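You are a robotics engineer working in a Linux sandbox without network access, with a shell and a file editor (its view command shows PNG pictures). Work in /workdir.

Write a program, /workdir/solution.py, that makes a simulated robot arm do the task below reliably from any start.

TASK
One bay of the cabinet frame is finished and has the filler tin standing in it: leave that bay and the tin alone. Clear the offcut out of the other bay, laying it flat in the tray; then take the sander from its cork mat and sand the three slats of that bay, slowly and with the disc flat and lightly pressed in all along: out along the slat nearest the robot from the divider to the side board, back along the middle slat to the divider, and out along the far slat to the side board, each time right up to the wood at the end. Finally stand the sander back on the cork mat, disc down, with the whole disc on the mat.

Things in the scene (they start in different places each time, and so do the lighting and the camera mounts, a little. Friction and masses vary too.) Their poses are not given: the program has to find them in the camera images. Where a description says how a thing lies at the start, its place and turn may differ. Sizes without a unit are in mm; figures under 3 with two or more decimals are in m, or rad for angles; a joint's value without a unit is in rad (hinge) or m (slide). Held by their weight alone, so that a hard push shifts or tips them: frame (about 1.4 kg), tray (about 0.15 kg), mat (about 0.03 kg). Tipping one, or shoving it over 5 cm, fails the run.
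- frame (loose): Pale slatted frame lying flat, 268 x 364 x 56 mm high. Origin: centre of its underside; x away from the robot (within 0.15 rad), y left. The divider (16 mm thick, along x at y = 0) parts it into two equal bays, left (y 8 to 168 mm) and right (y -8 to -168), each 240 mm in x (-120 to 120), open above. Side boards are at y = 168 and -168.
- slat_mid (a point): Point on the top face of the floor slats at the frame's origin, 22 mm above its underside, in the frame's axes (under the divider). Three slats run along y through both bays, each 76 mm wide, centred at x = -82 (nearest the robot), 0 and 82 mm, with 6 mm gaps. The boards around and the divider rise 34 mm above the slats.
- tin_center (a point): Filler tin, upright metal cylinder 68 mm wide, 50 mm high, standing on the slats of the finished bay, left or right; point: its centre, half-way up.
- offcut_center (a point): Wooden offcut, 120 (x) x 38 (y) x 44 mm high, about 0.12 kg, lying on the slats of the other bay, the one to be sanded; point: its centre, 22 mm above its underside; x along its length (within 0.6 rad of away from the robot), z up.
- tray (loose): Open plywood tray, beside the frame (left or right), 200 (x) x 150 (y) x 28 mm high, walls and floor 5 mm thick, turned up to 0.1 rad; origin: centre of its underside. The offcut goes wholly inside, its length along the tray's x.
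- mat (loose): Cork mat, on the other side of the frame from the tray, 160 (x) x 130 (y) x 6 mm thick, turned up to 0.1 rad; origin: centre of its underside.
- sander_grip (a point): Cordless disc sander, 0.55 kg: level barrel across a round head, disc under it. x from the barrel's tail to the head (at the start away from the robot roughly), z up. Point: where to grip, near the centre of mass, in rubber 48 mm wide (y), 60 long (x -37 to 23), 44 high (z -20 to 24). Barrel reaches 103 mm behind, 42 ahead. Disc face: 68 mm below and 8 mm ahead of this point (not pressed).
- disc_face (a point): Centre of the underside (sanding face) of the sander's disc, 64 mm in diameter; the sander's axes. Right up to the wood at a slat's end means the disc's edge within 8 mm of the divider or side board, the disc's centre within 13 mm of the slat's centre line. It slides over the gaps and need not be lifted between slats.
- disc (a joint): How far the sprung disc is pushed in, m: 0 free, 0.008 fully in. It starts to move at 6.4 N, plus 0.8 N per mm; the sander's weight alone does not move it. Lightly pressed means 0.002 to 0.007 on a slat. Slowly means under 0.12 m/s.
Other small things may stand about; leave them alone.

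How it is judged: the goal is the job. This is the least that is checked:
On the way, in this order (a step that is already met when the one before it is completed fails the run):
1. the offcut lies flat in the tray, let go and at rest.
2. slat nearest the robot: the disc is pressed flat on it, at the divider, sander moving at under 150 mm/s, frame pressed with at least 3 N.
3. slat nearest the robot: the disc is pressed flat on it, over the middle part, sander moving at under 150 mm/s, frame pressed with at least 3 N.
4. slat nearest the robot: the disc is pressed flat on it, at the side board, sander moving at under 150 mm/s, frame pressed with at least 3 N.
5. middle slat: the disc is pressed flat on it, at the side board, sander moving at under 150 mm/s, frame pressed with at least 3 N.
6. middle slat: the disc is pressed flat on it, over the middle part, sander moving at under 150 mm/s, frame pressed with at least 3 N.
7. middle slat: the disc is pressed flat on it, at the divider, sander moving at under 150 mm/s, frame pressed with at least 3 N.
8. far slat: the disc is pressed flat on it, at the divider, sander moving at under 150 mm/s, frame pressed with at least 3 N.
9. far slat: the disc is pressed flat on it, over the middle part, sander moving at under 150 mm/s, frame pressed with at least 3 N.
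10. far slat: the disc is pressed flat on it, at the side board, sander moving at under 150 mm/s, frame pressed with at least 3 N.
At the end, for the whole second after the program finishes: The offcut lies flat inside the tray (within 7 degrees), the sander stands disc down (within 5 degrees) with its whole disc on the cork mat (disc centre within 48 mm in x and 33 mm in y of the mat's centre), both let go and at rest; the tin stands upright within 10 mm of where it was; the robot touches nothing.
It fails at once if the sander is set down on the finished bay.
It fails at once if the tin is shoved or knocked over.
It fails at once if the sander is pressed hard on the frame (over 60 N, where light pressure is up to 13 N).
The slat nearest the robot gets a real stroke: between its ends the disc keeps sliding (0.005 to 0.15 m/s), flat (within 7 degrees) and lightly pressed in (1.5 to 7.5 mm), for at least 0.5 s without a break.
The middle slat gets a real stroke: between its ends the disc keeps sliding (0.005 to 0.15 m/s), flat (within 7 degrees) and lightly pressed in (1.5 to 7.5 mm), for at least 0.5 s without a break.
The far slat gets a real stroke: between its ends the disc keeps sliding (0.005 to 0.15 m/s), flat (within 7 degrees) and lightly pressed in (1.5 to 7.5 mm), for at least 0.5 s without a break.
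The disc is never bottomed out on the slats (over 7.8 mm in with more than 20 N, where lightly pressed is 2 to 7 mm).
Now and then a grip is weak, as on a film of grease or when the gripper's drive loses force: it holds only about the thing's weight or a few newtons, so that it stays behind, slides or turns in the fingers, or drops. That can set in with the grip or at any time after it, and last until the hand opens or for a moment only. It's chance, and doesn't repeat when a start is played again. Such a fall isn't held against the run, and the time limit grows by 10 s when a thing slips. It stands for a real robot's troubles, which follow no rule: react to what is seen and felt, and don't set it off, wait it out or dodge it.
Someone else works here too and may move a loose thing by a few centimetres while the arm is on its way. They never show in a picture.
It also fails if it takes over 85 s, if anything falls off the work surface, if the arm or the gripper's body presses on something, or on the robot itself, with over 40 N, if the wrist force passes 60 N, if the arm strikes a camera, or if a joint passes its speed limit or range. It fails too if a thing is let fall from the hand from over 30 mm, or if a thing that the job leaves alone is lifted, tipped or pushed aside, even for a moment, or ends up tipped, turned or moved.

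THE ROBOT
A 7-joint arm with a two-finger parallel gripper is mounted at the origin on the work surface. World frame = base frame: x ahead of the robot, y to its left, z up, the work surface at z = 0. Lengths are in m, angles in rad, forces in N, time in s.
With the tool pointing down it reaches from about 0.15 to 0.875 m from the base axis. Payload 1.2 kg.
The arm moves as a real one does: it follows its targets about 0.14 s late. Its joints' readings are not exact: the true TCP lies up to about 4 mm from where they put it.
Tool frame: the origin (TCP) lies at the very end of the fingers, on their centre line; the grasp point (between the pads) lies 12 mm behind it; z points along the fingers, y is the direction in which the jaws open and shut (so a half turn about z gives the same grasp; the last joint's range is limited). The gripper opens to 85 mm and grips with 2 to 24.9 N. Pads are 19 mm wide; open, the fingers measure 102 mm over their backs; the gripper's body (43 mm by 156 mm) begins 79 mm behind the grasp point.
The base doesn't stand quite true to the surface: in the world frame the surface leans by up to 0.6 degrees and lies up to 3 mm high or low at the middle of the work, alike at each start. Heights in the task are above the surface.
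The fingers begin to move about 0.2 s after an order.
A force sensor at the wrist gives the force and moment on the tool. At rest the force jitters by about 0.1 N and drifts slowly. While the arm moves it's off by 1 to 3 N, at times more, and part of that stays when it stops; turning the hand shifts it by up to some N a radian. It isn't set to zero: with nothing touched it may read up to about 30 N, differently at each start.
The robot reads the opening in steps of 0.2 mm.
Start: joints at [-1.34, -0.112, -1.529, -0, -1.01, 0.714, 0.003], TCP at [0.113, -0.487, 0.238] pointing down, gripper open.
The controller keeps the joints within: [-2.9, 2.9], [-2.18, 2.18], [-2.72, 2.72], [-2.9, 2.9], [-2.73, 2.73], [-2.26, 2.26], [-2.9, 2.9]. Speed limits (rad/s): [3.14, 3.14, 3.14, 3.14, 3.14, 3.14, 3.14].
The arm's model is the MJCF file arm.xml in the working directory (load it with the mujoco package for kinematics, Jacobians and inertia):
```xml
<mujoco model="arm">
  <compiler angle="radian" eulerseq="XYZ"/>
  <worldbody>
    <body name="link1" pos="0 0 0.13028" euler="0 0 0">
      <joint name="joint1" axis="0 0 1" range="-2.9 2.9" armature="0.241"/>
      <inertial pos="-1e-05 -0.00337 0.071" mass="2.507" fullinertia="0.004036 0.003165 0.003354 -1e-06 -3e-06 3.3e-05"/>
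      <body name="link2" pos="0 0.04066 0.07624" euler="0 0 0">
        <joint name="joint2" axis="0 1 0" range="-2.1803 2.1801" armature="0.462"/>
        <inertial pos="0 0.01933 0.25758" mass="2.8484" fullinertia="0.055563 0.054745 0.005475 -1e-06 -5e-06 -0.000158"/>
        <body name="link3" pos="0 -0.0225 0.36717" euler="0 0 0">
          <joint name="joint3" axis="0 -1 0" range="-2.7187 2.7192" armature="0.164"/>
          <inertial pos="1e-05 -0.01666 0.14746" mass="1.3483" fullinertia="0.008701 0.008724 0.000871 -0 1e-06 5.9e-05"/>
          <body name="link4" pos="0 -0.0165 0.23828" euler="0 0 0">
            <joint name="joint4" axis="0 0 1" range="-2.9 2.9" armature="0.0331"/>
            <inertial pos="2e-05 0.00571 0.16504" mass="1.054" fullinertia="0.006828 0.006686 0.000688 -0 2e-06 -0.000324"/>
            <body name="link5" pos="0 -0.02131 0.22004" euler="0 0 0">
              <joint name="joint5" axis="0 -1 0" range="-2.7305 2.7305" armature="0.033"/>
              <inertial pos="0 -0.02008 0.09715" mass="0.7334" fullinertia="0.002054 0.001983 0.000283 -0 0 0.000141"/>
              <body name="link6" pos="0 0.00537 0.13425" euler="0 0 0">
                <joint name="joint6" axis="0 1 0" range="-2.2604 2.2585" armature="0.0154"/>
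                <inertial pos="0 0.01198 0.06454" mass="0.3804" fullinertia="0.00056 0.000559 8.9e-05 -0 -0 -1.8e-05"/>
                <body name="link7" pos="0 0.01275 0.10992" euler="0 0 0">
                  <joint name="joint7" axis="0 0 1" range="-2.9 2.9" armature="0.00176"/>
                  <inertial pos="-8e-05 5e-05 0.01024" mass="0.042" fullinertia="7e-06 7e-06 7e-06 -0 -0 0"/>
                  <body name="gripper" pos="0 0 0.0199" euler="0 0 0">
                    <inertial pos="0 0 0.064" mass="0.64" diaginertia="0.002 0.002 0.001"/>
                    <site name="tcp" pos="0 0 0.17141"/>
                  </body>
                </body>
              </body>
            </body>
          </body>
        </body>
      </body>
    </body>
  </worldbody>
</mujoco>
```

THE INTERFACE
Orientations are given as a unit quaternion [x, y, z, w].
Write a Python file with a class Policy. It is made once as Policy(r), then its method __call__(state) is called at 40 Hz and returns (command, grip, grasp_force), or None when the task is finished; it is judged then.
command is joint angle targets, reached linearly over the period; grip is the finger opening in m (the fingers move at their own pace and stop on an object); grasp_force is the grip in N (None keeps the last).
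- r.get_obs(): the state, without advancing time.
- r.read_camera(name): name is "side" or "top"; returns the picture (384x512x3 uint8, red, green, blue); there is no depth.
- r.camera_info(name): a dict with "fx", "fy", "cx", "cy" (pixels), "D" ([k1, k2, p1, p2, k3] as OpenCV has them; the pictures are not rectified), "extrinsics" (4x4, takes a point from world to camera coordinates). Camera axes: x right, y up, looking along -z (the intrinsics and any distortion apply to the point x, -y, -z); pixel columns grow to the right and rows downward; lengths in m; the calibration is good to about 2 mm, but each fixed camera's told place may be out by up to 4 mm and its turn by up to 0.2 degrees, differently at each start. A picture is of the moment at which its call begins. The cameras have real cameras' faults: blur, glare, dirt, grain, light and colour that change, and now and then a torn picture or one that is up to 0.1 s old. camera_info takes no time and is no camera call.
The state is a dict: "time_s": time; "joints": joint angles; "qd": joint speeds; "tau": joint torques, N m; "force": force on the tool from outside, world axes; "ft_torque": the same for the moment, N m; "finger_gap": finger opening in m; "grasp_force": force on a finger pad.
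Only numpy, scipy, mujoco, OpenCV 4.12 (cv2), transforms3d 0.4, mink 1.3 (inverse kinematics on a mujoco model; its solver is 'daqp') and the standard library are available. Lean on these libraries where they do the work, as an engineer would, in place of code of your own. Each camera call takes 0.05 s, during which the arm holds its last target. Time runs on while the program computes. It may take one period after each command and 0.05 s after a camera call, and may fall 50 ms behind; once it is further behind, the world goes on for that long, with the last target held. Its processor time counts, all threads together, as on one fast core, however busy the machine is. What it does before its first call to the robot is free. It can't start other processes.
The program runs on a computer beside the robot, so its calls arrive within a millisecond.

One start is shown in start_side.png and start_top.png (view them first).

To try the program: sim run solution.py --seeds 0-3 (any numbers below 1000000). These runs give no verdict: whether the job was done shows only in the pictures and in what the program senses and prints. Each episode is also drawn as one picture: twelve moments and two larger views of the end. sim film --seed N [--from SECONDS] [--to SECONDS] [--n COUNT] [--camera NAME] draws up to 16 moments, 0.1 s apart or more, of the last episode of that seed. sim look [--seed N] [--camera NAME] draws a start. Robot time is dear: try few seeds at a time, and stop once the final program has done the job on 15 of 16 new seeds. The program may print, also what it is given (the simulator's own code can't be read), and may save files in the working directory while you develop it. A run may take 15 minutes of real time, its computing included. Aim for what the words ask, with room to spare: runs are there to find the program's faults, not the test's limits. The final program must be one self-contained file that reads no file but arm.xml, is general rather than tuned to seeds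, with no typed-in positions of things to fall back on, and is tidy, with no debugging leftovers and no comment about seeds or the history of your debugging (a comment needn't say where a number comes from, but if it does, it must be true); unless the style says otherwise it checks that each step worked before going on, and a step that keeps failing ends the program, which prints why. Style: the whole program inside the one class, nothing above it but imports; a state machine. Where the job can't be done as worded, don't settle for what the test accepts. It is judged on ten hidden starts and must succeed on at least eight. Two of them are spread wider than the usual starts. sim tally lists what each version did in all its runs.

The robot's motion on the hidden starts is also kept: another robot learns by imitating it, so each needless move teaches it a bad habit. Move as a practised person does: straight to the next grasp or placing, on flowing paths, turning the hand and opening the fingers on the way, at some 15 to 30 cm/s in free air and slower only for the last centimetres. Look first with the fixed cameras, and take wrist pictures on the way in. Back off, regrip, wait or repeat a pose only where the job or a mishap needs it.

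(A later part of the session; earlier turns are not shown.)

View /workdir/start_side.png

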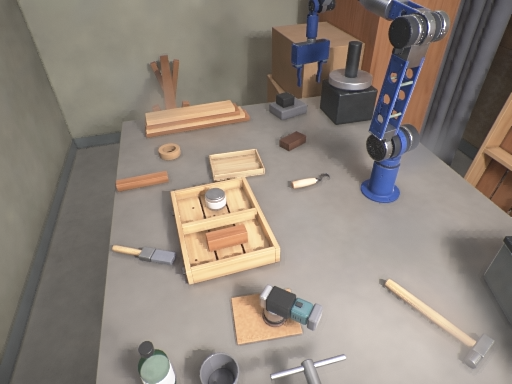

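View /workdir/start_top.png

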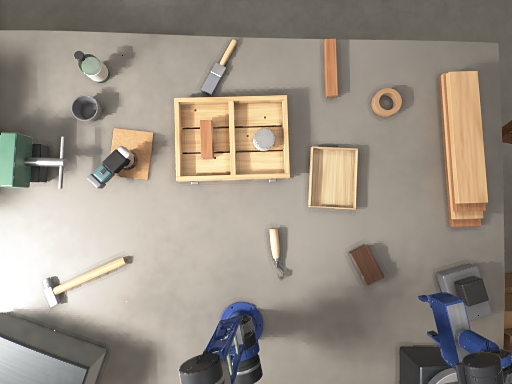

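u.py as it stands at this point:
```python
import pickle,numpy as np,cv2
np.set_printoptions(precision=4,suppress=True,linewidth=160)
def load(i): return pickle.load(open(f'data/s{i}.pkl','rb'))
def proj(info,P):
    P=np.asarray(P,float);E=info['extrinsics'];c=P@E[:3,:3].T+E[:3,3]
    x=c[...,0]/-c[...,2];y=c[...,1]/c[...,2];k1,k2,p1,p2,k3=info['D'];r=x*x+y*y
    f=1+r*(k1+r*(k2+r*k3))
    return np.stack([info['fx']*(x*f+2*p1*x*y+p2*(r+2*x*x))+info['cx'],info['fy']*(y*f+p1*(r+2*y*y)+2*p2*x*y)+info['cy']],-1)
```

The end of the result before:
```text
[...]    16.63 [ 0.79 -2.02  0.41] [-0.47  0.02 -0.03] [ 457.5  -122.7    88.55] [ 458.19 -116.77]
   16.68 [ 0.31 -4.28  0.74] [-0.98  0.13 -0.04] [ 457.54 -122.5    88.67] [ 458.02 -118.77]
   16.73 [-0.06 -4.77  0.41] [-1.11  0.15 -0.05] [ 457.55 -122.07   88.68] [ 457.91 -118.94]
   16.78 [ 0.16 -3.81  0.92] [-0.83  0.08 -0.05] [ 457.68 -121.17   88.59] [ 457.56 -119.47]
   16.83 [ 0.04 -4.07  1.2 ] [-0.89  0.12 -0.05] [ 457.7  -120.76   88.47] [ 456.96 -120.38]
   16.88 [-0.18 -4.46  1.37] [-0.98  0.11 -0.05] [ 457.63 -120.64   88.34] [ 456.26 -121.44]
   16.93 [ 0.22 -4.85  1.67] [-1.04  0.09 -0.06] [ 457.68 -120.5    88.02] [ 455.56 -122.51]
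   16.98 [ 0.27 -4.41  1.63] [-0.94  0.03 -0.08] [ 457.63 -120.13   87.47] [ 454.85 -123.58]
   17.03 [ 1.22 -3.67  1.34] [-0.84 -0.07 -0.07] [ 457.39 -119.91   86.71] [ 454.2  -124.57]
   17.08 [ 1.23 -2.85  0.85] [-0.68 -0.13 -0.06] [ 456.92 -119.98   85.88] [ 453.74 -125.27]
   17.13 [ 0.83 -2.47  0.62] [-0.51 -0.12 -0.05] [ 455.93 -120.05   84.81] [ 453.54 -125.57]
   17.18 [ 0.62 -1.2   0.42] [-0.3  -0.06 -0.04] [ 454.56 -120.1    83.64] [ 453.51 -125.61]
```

```bash
cd /workdir; cat > id2.py <<'E'
from u import *
import mujoco,sys
m=mujoco.MjModel.from_xml_path('arm.xml');dd=mujoco.MjData(m)
np.set_printoptions(precision=2)
R=[];S=list(map(int,sys.argv[1:]))
for s in S:
    L=pickle.load(open(f'data/run{s}.pkl','rb'))['log'];A=lambda k:np.array([l[k] for l in L]);t=A('time_s')
    I=np.array([i for i,l in enumerate(L) if l['state']=='sand' or str(l['state'])[:2] in('s-','s0')])[20:]
    i0=[i for i,l in enumerate(L) if l['state']==('press' if s<2 else 'feel_divider')][0]
    F=A('force')-A('force')[i0:i0+15].mean(0);M=A('ft_torque')-A('ft_torque')[i0:i0+15].mean(0)
    q=A('joints');qc=A('q');qd=np.gradient(q,t,axis=0);T=[];P=[np.zeros(7)];J=[]
    for i in range(1,len(q)): P.append(np.clip(P[-1]+(q[i]-q[i-1])/.0007,-1,1))
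    for i in I:
        dd.qpos[:]=q[i];mujoco.mj_forward(m,dd);jp=np.zeros((3,7));jr=jp.copy();mujoco.mj_jacBody(m,dd,jp,jr,m.body('gripper').id);T.append(jp.T@F[i]+jr.T@M[i])
        mujoco.mj_jacSite(m,dd,jp,jr,0);J.append(jp)
    R.append((q,qc,I,np.array(P)[I],np.array(T),np.array(J)))
for a,b in((3,9),(4,9),(5,9),(5,10),(6,10)):
  print('lag',(a+b-1)/2);res=[]
  for j in range(7):
    X=np.vstack([np.c_[P[:,j],T[:,j],np.eye(len(S))[[k]*len(I)]] for k,(q,qc,I,P,T,J) in enumerate(R)])
    Y=np.concatenate([(q[I]-np.mean([qc[I-k] for k in range(a,b)],0))[:,j]*1e3 for q,qc,I,P,T,J in R])
    c=np.linalg.lstsq(X,Y,rcond=None)[0];res.append(Y-X@c)
    if a==5: print(' ',j+1,c,'rms',Y.std().round(2),res[-1].std().round(2))
  print('  cart',np.einsum('nij,jn->ni',np.vstack([r[5] for r in R]),np.array(res)).std(0))
E
python id2.py 0 1;python id2.py 2 3 4 5
```

```text
lag 5.5
  cart [0.68 0.94 0.3 ]
lag 6.0
  cart [0.67 0.92 0.23]
lag 6.5
  1 [-2.27  2.84  3.72  1.18] rms 5.92 1.4
  2 [-1.83  0.53  4.4   4.69] rms 1.97 1.24
  3 [-2.88  0.81 -5.34 -4.86] rms 2.89 1.43
  4 [-1.19  6.75 -1.03 -3.13] rms 4.98 0.92
  5 [-0.62  4.67  0.06 -0.14] rms 2.66 0.45
  6 [-0.32  7.62 -4.97 -4.34] rms 3.72 1.25
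  7 [ -0.73 139.01   4.83  -2.83] rms 5.25 2.41
  cart [0.74 0.97 0.24]
lag 7.0
  1 [-1.6   2.82  3.9   0.96] rms 5.4 1.58
  2 [-1.07  0.69  5.56  6.  ] rms 1.95 1.67
  3 [-2.36  0.15 -1.26 -0.72] rms 2.65 1.87
  4 [-1.19  6.75 -1.03 -3.13] rms 4.98 0.92
  5 [-0.55  4.74  0.03 -0.27] rms 2.72 0.48
  6 [-0.32  7.62 -4.97 -4.34] rms 3.72 1.25
  7 [ -0.1  132.38   5.01  -3.02] rms 5.1 2.46
  cart [0.85 1.07 0.33]
lag 7.5
  cart [1.01 1.22 0.45]
lag 5.5
  cart [2.92 2.93 1.05]
lag 6.0
  cart [2.8  2.82 1.02]
lag 6.5
  1 [-2.59 -0.54 -1.58  2.07  1.87 -0.56] rms 3.89 3.22
  2 [-0.4   0.23  1.24  0.98  1.24  1.79] rms 1.37 1.29
  3 [-1.37 -0.09  0.42  0.5   0.41  1.23] rms 2.69 2.4
  4 [ 1.68  3.02 -0.33  1.57  0.26 -0.41] rms 3.58 2.69
  5 [ 0.69  2.49 -1.48 -1.66 -1.82 -1.28] rms 3.48 2.87
  6 [ 1.72  5.21 -1.1  -1.33 -0.52 -1.63] rms 4.0 2.93
  7 [ 1.01 97.48 -0.74 -1.53  0.42  0.28] rms 3.39 2.57
  cart [2.69 2.72 0.99]
lag 7.0
  1 [-2.01 -0.8  -1.41  1.91  1.68 -0.35] rms 3.46 3.11
  2 [0.32 0.44 2.7  2.47 2.7  3.29] rms 1.5 1.41
  3 [-0.82 -0.4   2.31  2.51  2.37  3.18] rms 2.26 2.17
  4 [ 1.68  3.02 -0.33  1.57  0.26 -0.41] rms 3.58 2.69
  5 [ 0.78  2.56 -1.53 -1.71 -1.86 -1.35] rms 3.52 2.87
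  6 [ 1.72  5.22 -1.1  -1.33 -0.52 -1.63] rms 4.0 2.93
  7 [ 1.79 96.63 -0.5  -1.8   0.21  0.44] rms 3.72 2.7
  cart [2.61 2.64 0.97]
lag 7.5
  cart [2.55 2.59 0.97]
```

```bash
cd /workdir; cat > id3.py <<'E'
from u import *
import mujoco,sys
m=mujoco.MjModel.from_xml_path('arm.xml');dd=mujoco.MjData(m)
cols=[]
for s,t0,t1 in((1,17,36),(2,17,32)):
    L=pickle.load(open(f'data/run{s}.pkl','rb'))['log'];A=lambda k:np.array([l[k] for l in L]);t=A('time_s')
    q=A('joints');qc=A('q');G=[]
    for x in q: dd.qpos[:]=x;mujoco.mj_forward(m,dd);G.append(dd.qfrc_bias.copy())
    tau=A('tau')-np.array(G);qd=A('qd');ok=(t>t0)&(t<t1);rows=[]
    for j in range(6):
        e=(np.mean([np.interp(t-d,t+.025,qc[:,j]) for d in np.linspace(.08,.2,7)],0)-q[:,j])*1e3
        im=np.full((240,950,3),255,np.uint8);im[120]=200;im[-1]=0
        for y,c in((e*9,(0,0,220)),(tau[:,j]*[20,15,20,40,60,100][j],(220,0,0)),(qd[:,j]*400,(0,170,0))):
            cv2.polylines(im,[np.c_[(t[ok]-t0)/(t1-t0)*950,120-y[ok]].astype(np.int32)],False,c,1,cv2.LINE_AA)
        rows.append(im)
    cols.append(np.vstack(rows))
cv2.imwrite('pics/z.png',np.hstack(cols))
E
python id3.py
```

View /workdir/pics/z.png

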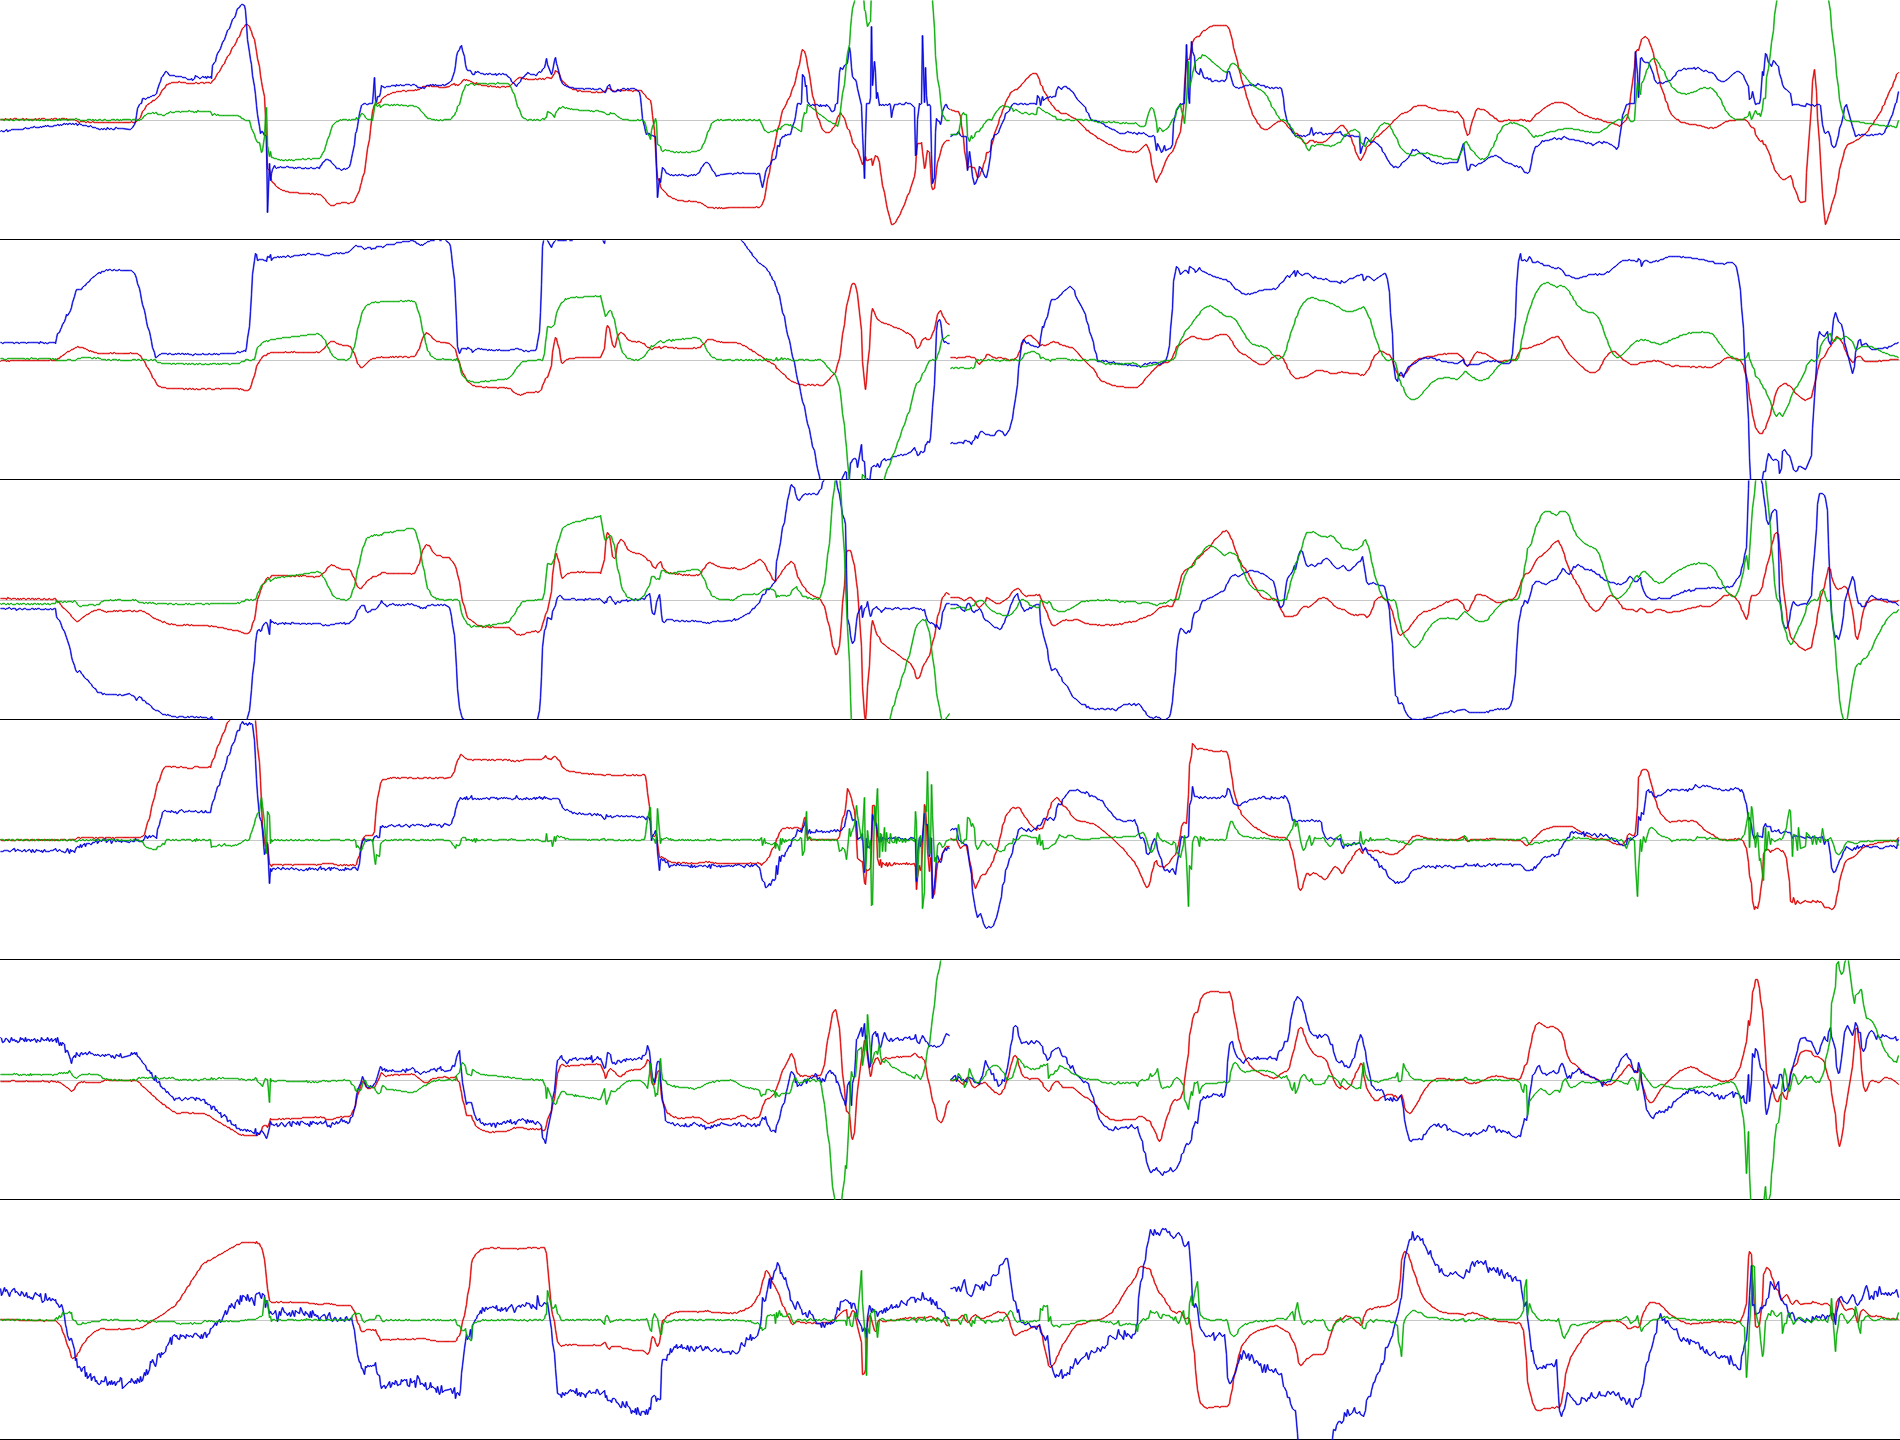

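```bash
cd /workdir; cat > id4.py <<'E'
from u import *
np.set_printoptions(precision=1)
for s,t0,t1 in((2,20.5,23),(2,27.5,29),(3,19.2,21),(4,19.5,21),(1,18.5,20.3)):
    L=pickle.load(open(f'data/run{s}.pkl','rb'))['log'];A=lambda k:np.array([l[k] for l in L]);t=A('time_s')
    i0=[i for i,l in enumerate(L) if l['state']==('press' if s<2 else 'feel_divider')][0]
    F=A('force')-A('force')[i0:i0+15].mean(0);q=A('joints');qc=A('q');print(s)
    for i in np.where((t>t0)&(t<t1))[0][::4]:
        f=F[i-1:i+2].mean(0);print('  %.2f'%t[i],' '.join('%5.1f'%x for x in (qc[i-9:i-3].mean(0)-q[i])*1e3),'| Fz %.1f |F| %.1f wrist %.1f'%(f[2],np.linalg.norm(f),np.linalg.norm(f-[0,0,5.4])))
E
python id4.py
```

```text
2
  20.51  -3.4   0.3  -0.7  -2.0  -2.5   1.0  -4.7 | Fz 9.5 |F| 9.8 wrist 4.8
  20.61  -1.7   1.8   1.5  -0.5  -2.2   0.9  -3.4 | Fz 10.2 |F| 10.5 wrist 5.4
  20.71   4.2   2.3   3.4   2.0  -0.0   0.2   2.0 | Fz 10.6 |F| 10.8 wrist 5.6
  20.81   8.4   2.8   3.9   9.4   5.9  -1.3   3.4 | Fz 10.8 |F| 11.5 wrist 6.7
  20.91   9.7   2.7   4.9  10.1   7.5  -7.8  -5.3 | Fz 11.3 |F| 11.8 wrist 6.8
  21.01  10.3   2.6   5.6  10.0   9.5  -9.6  -3.9 | Fz 11.2 |F| 11.5 wrist 6.5
  21.11  10.7   2.7   6.3   9.9   9.8  -9.8  -3.2 | Fz 10.7 |F| 11.2 wrist 6.2
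  21.21  10.9   3.0   7.2   9.9   9.8  -9.6  -3.0 | Fz 10.3 |F| 10.7 wrist 5.7
  21.31  10.8   3.1   7.8   9.8   9.7  -9.6  -3.0 | Fz 9.9 |F| 10.2 wrist 5.1
  21.41  10.4   2.8   7.6   8.9   9.8  -9.3  -2.5 | Fz 9.1 |F| 9.7 wrist 5.0
  21.51   7.5   1.6   5.8   4.7   6.6  -5.6  -1.8 | Fz 8.5 |F| 8.8 wrist 3.9
  21.61   4.7   0.9   4.1   2.9   3.4  -3.0  -1.1 | Fz 7.6 |F| 8.0 wrist 3.3
  21.71   2.3   0.4   3.0   2.1   2.0  -2.0  -0.7 | Fz 8.0 |F| 8.3 wrist 3.4
  21.81   0.5  -0.1   1.6   1.4   1.2  -1.4  -0.7 | Fz 7.3 |F| 7.8 wrist 3.3
  21.91  -0.6  -0.4   0.5   1.0   0.8  -1.0  -0.7 | Fz 8.1 |F| 8.6 wrist 3.9
  22.01  -0.9  -0.2   0.1   0.7   0.5  -0.8  -0.4 | Fz 8.2 |F| 8.6 wrist 3.8
  22.11  -0.4   0.3   0.2   0.4   0.2  -0.7   0.5 | Fz 8.6 |F| 8.9 wrist 3.9
  22.21  -0.2   0.5  -0.8   0.2   0.6  -0.8   2.1 | Fz 8.9 |F| 9.1 wrist 4.0
  22.31  -0.5  -0.5  -1.8   0.2   1.0  -1.2   1.7 | Fz 9.5 |F| 9.7 wrist 4.7
  22.41  -1.3  -1.5  -1.6  -1.3   2.8  -2.3   1.2 | Fz 10.3 |F| 10.9 wrist 6.0
  22.51  -1.9  -1.7  -1.0  -5.3   5.6  -4.7   5.8 | Fz 10.7 |F| 12.0 wrist 7.7
  22.61  -2.8  -1.5  -0.3  -4.1   4.7  -4.5   6.9 | Fz 10.7 |F| 11.9 wrist 7.3
  22.71  -2.4  -1.1  -0.1  -3.8   3.2  -4.0   6.5 | Fz 10.5 |F| 11.3 wrist 6.6
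  22.81  -2.7  -0.8   0.4  -3.8   2.6  -3.8   6.3 | Fz 10.0 |F| 10.8 wrist 6.2
  22.91  -2.6  -1.0   0.7  -4.4   2.4  -3.8   5.1 | Fz 9.7 |F| 10.5 wrist 6.0
2
  27.52  -0.5   0.7   0.1  -0.5   0.1  -0.1  -0.6 | Fz 9.6 |F| 9.8 wrist 4.7
  27.62  -0.4   0.1  -0.9  -0.5   0.8  -0.3  -0.4 | Fz 9.9 |F| 10.2 wrist 5.1
  27.73   1.5  -0.3  -1.0   0.7   1.7  -1.0   0.3 | Fz 10.3 |F| 10.7 wrist 5.7
  27.82   7.7  -0.4  -1.1   1.0   0.8  -0.7  -0.4 | Fz 10.1 |F| 10.4 wrist 5.4
  27.93   9.2  -0.2  -0.8   7.8  -0.3   0.1   8.1 | Fz 9.7 |F| 10.0 wrist 5.1
  28.02   9.2  -0.0  -1.3   7.5  -2.3   1.7   5.3 | Fz 9.2 |F| 9.6 wrist 4.7
  28.12   6.9  -0.0  -1.0   4.7  -2.2   1.9   3.2 | Fz 9.7 |F| 9.9 wrist 4.8
  28.23   4.1  -0.1  -1.0   3.0  -1.0   1.6   2.2 | Fz 9.9 |F| 10.2 wrist 5.2
  28.32   2.0  -0.4  -1.2   2.1  -0.3   0.9   1.5 | Fz 10.3 |F| 10.6 wrist 5.5
  28.43   0.5  -0.6  -1.1   2.0   0.4   0.4   1.3 | Fz 10.0 |F| 10.3 wrist 5.2
  28.52   0.0  -0.6  -1.0   2.1   1.0  -0.1   0.9 | Fz 10.0 |F| 10.4 wrist 5.4
  28.62  -0.2  -0.6  -0.8   2.1   1.2  -0.3  -1.5 | Fz 9.9 |F| 10.3 wrist 5.4
  28.73  -0.3  -0.5  -0.6   2.1   1.3  -0.4  -7.3 | Fz 9.9 |F| 10.4 wrist 5.4
  28.82  -0.4  -0.6  -0.5   1.7   1.0  -0.4  -5.2 | Fz 10.0 |F| 10.4 wrist 5.4
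  28.93  -0.7  -0.6  -0.5   1.0   0.6  -0.3  -3.7 | Fz 9.4 |F| 9.7 wrist 4.7
3
  19.21   1.9  -0.3  -1.2   1.6  -3.0   2.0   3.6 | Fz 10.2 |F| 10.4 wrist 5.2
  19.31   0.2   1.5   1.1   1.2  -3.0   1.7   3.7 | Fz 10.9 |F| 11.0 wrist 5.8
  19.41  -1.4   2.3   3.2  -2.9  -0.0   1.5   4.1 | Fz 11.5 |F| 12.2 wrist 7.3
  19.51  -2.5   2.8   4.1  -3.0   4.9  -1.7   4.1 | Fz 11.2 |F| 11.7 wrist 6.7
  19.61  -3.5   2.7   4.7  -3.1   5.4  -6.8   3.5 | Fz 11.5 |F| 12.2 wrist 7.2
  19.71  -3.7   2.8   5.5  -2.8   6.7  -7.8   3.3 | Fz 11.4 |F| 12.0 wrist 7.0
  19.81  -3.8   2.9   6.2  -2.6   7.0  -7.9   3.0 | Fz 11.0 |F| 11.4 wrist 6.3
  19.91  -3.7   3.1   6.9  -2.6   6.9  -7.9   3.0 | Fz 10.7 |F| 11.3 wrist 6.4
  20.01  -3.7   3.1   7.3  -2.7   6.9  -7.8   3.0 | Fz 10.5 |F| 11.1 wrist 6.2
  20.11  -3.6   3.0   7.6  -2.6   6.9  -7.7   3.0 | Fz 9.6 |F| 10.0 wrist 5.1
  20.21  -3.6   3.0   7.6  -2.6   7.0  -7.7   3.1 | Fz 9.8 |F| 10.2 wrist 5.3
  20.31  -3.6   2.9   7.6  -2.7   7.3  -7.7   3.1 | Fz 9.5 |F| 10.0 wrist 5.2
  20.41  -3.0   2.2   6.5  -2.4   7.2  -7.0   2.2 | Fz 9.1 |F| 9.6 wrist 4.7
  20.51  -1.7   1.1   4.4  -1.0   3.7  -3.7   1.6 | Fz 9.2 |F| 9.5 wrist 4.4
  20.61  -0.5   0.6   3.0  -0.7   1.7  -1.9   1.2 | Fz 8.5 |F| 8.9 wrist 4.1
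  20.71  -0.1   0.5   2.0  -0.5   0.5  -0.8   0.7 | Fz 8.4 |F| 8.7 wrist 3.6
  20.81  -0.2   0.5   1.4  -0.3  -0.1  -0.2  -0.1 | Fz 8.3 |F| 8.6 wrist 3.7
  20.91  -0.4  -0.1  -1.2  -0.3   0.1  -0.3  -0.9 | Fz 8.5 |F| 8.9 wrist 4.1
4
  19.51  -1.3  -0.8  -1.0  -4.9  -4.5   2.7  -2.4 | Fz 10.0 |F| 10.3 wrist 5.1
  19.61  -3.5  -0.1  -0.6  -5.8  -3.0   1.8  -0.8 | Fz 10.2 |F| 10.5 wrist 5.4
  19.71  -5.6   1.8   2.0  -6.0  -0.7   0.1   4.5 | Fz 10.9 |F| 11.4 wrist 6.4
  19.81  -5.6   2.3   4.1  -6.5   6.5  -2.2   9.5 | Fz 11.8 |F| 12.3 wrist 7.4
  19.91  -6.5   2.3   4.7  -6.4   8.2  -5.8   8.8 | Fz 11.9 |F| 12.4 wrist 7.4
  20.01  -6.4   2.6   5.4  -6.1   9.2  -9.0   8.7 | Fz 11.2 |F| 11.6 wrist 6.5
  20.11  -6.2   2.7   6.5  -5.9   9.6  -9.3   8.5 | Fz 10.9 |F| 11.4 wrist 6.4
  20.21  -6.1   3.0   7.2  -5.9   9.6  -9.2   8.5 | Fz 10.9 |F| 11.4 wrist 6.4
  20.31  -6.0   3.1   7.7  -5.9   9.4  -9.1   8.5 | Fz 10.5 |F| 10.8 wrist 5.8
  20.41  -5.7   2.8   7.5  -5.6   9.6  -8.7   6.9 | Fz 9.7 |F| 10.3 wrist 5.4
  20.51  -3.9   1.8   5.8  -3.0   6.7  -5.7   4.8 | Fz 9.4 |F| 9.6 wrist 4.5
  20.61  -2.2   1.0   4.2  -2.2   3.7  -3.2   3.2 | Fz 8.5 |F| 8.8 wrist 3.7
  20.71  -0.8   0.6   3.1  -1.7   2.0  -2.0   2.3 | Fz 8.4 |F| 8.7 wrist 3.7
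  20.81   0.3   0.2   1.8  -1.2   0.9  -1.1   1.8 | Fz 8.4 |F| 8.7 wrist 3.7
  20.91   0.9  -0.1   0.5  -0.8   0.3  -0.7   1.5 | Fz 8.5 |F| 8.8 wrist 3.8
1
  18.51  -0.1   1.4  -2.3   0.1  -0.7  -4.1  -2.8 | Fz 6.9 |F| 6.9 wrist 1.7
  18.61  -0.2   1.4  -2.2   0.2  -0.2  -3.2  -2.0 | Fz 7.4 |F| 7.4 wrist 2.1
  18.71  -0.2   1.2  -1.8   0.3  -0.2  -2.3  -1.4 | Fz 8.1 |F| 8.2 wrist 2.8
  18.81  -0.3   1.0  -1.4   0.2  -0.2  -1.7  -1.1 | Fz 8.7 |F| 8.8 wrist 3.5
  18.91  -0.3   0.8  -1.2   0.2  -0.2  -1.3  -0.7 | Fz 9.5 |F| 9.5 wrist 4.2
  19.01  -0.3   0.7  -1.1   0.3  -0.3  -1.0  -0.6 | Fz 10.0 |F| 10.0 wrist 4.7
  19.11  -0.3   0.7  -1.3   0.3   0.0  -1.0  -0.6 | Fz 10.1 |F| 10.2 wrist 4.8
  19.21  -0.3   0.8  -1.2   0.2  -0.0  -1.0  -0.6 | Fz 10.1 |F| 10.1 wrist 4.8
  19.31  -0.3   0.7  -1.3   0.3  -0.1  -1.1  -0.6 | Fz 10.2 |F| 10.2 wrist 4.9
  19.41  -0.3   0.8  -1.2   0.3  -0.1  -1.0  -0.7 | Fz 10.2 |F| 10.2 wrist 4.9
  19.61  -0.3   0.8  -1.2   0.3  -0.0  -1.0  -0.6 | Fz 10.1 |F| 10.2 wrist 4.9
  19.71  -0.2   0.8  -1.3   0.3  -0.1  -1.0  -0.6 | Fz 10.1 |F| 10.2 wrist 4.9
  19.81   0.4   0.4  -1.2   0.3  -0.4  -0.9  -0.0 | Fz 10.3 |F| 10.4 wrist 5.0
  19.91   1.5  -0.4  -1.4   1.0  -0.9  -0.6   0.3 | Fz 10.5 |F| 10.5 wrist 5.2
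  20.01   2.0  -1.4  -1.8   3.0  -1.4  -0.3   0.4 | Fz 10.8 |F| 10.8 wrist 5.5
  20.11   2.3  -2.5  -2.1   5.3  -1.9   0.2   0.4 | Fz 10.9 |F| 11.0 wrist 5.6
  20.21   3.0  -3.0  -2.3   7.1  -2.5   0.5   0.6 | Fz 11.0 |F| 11.1 wrist 5.9
```

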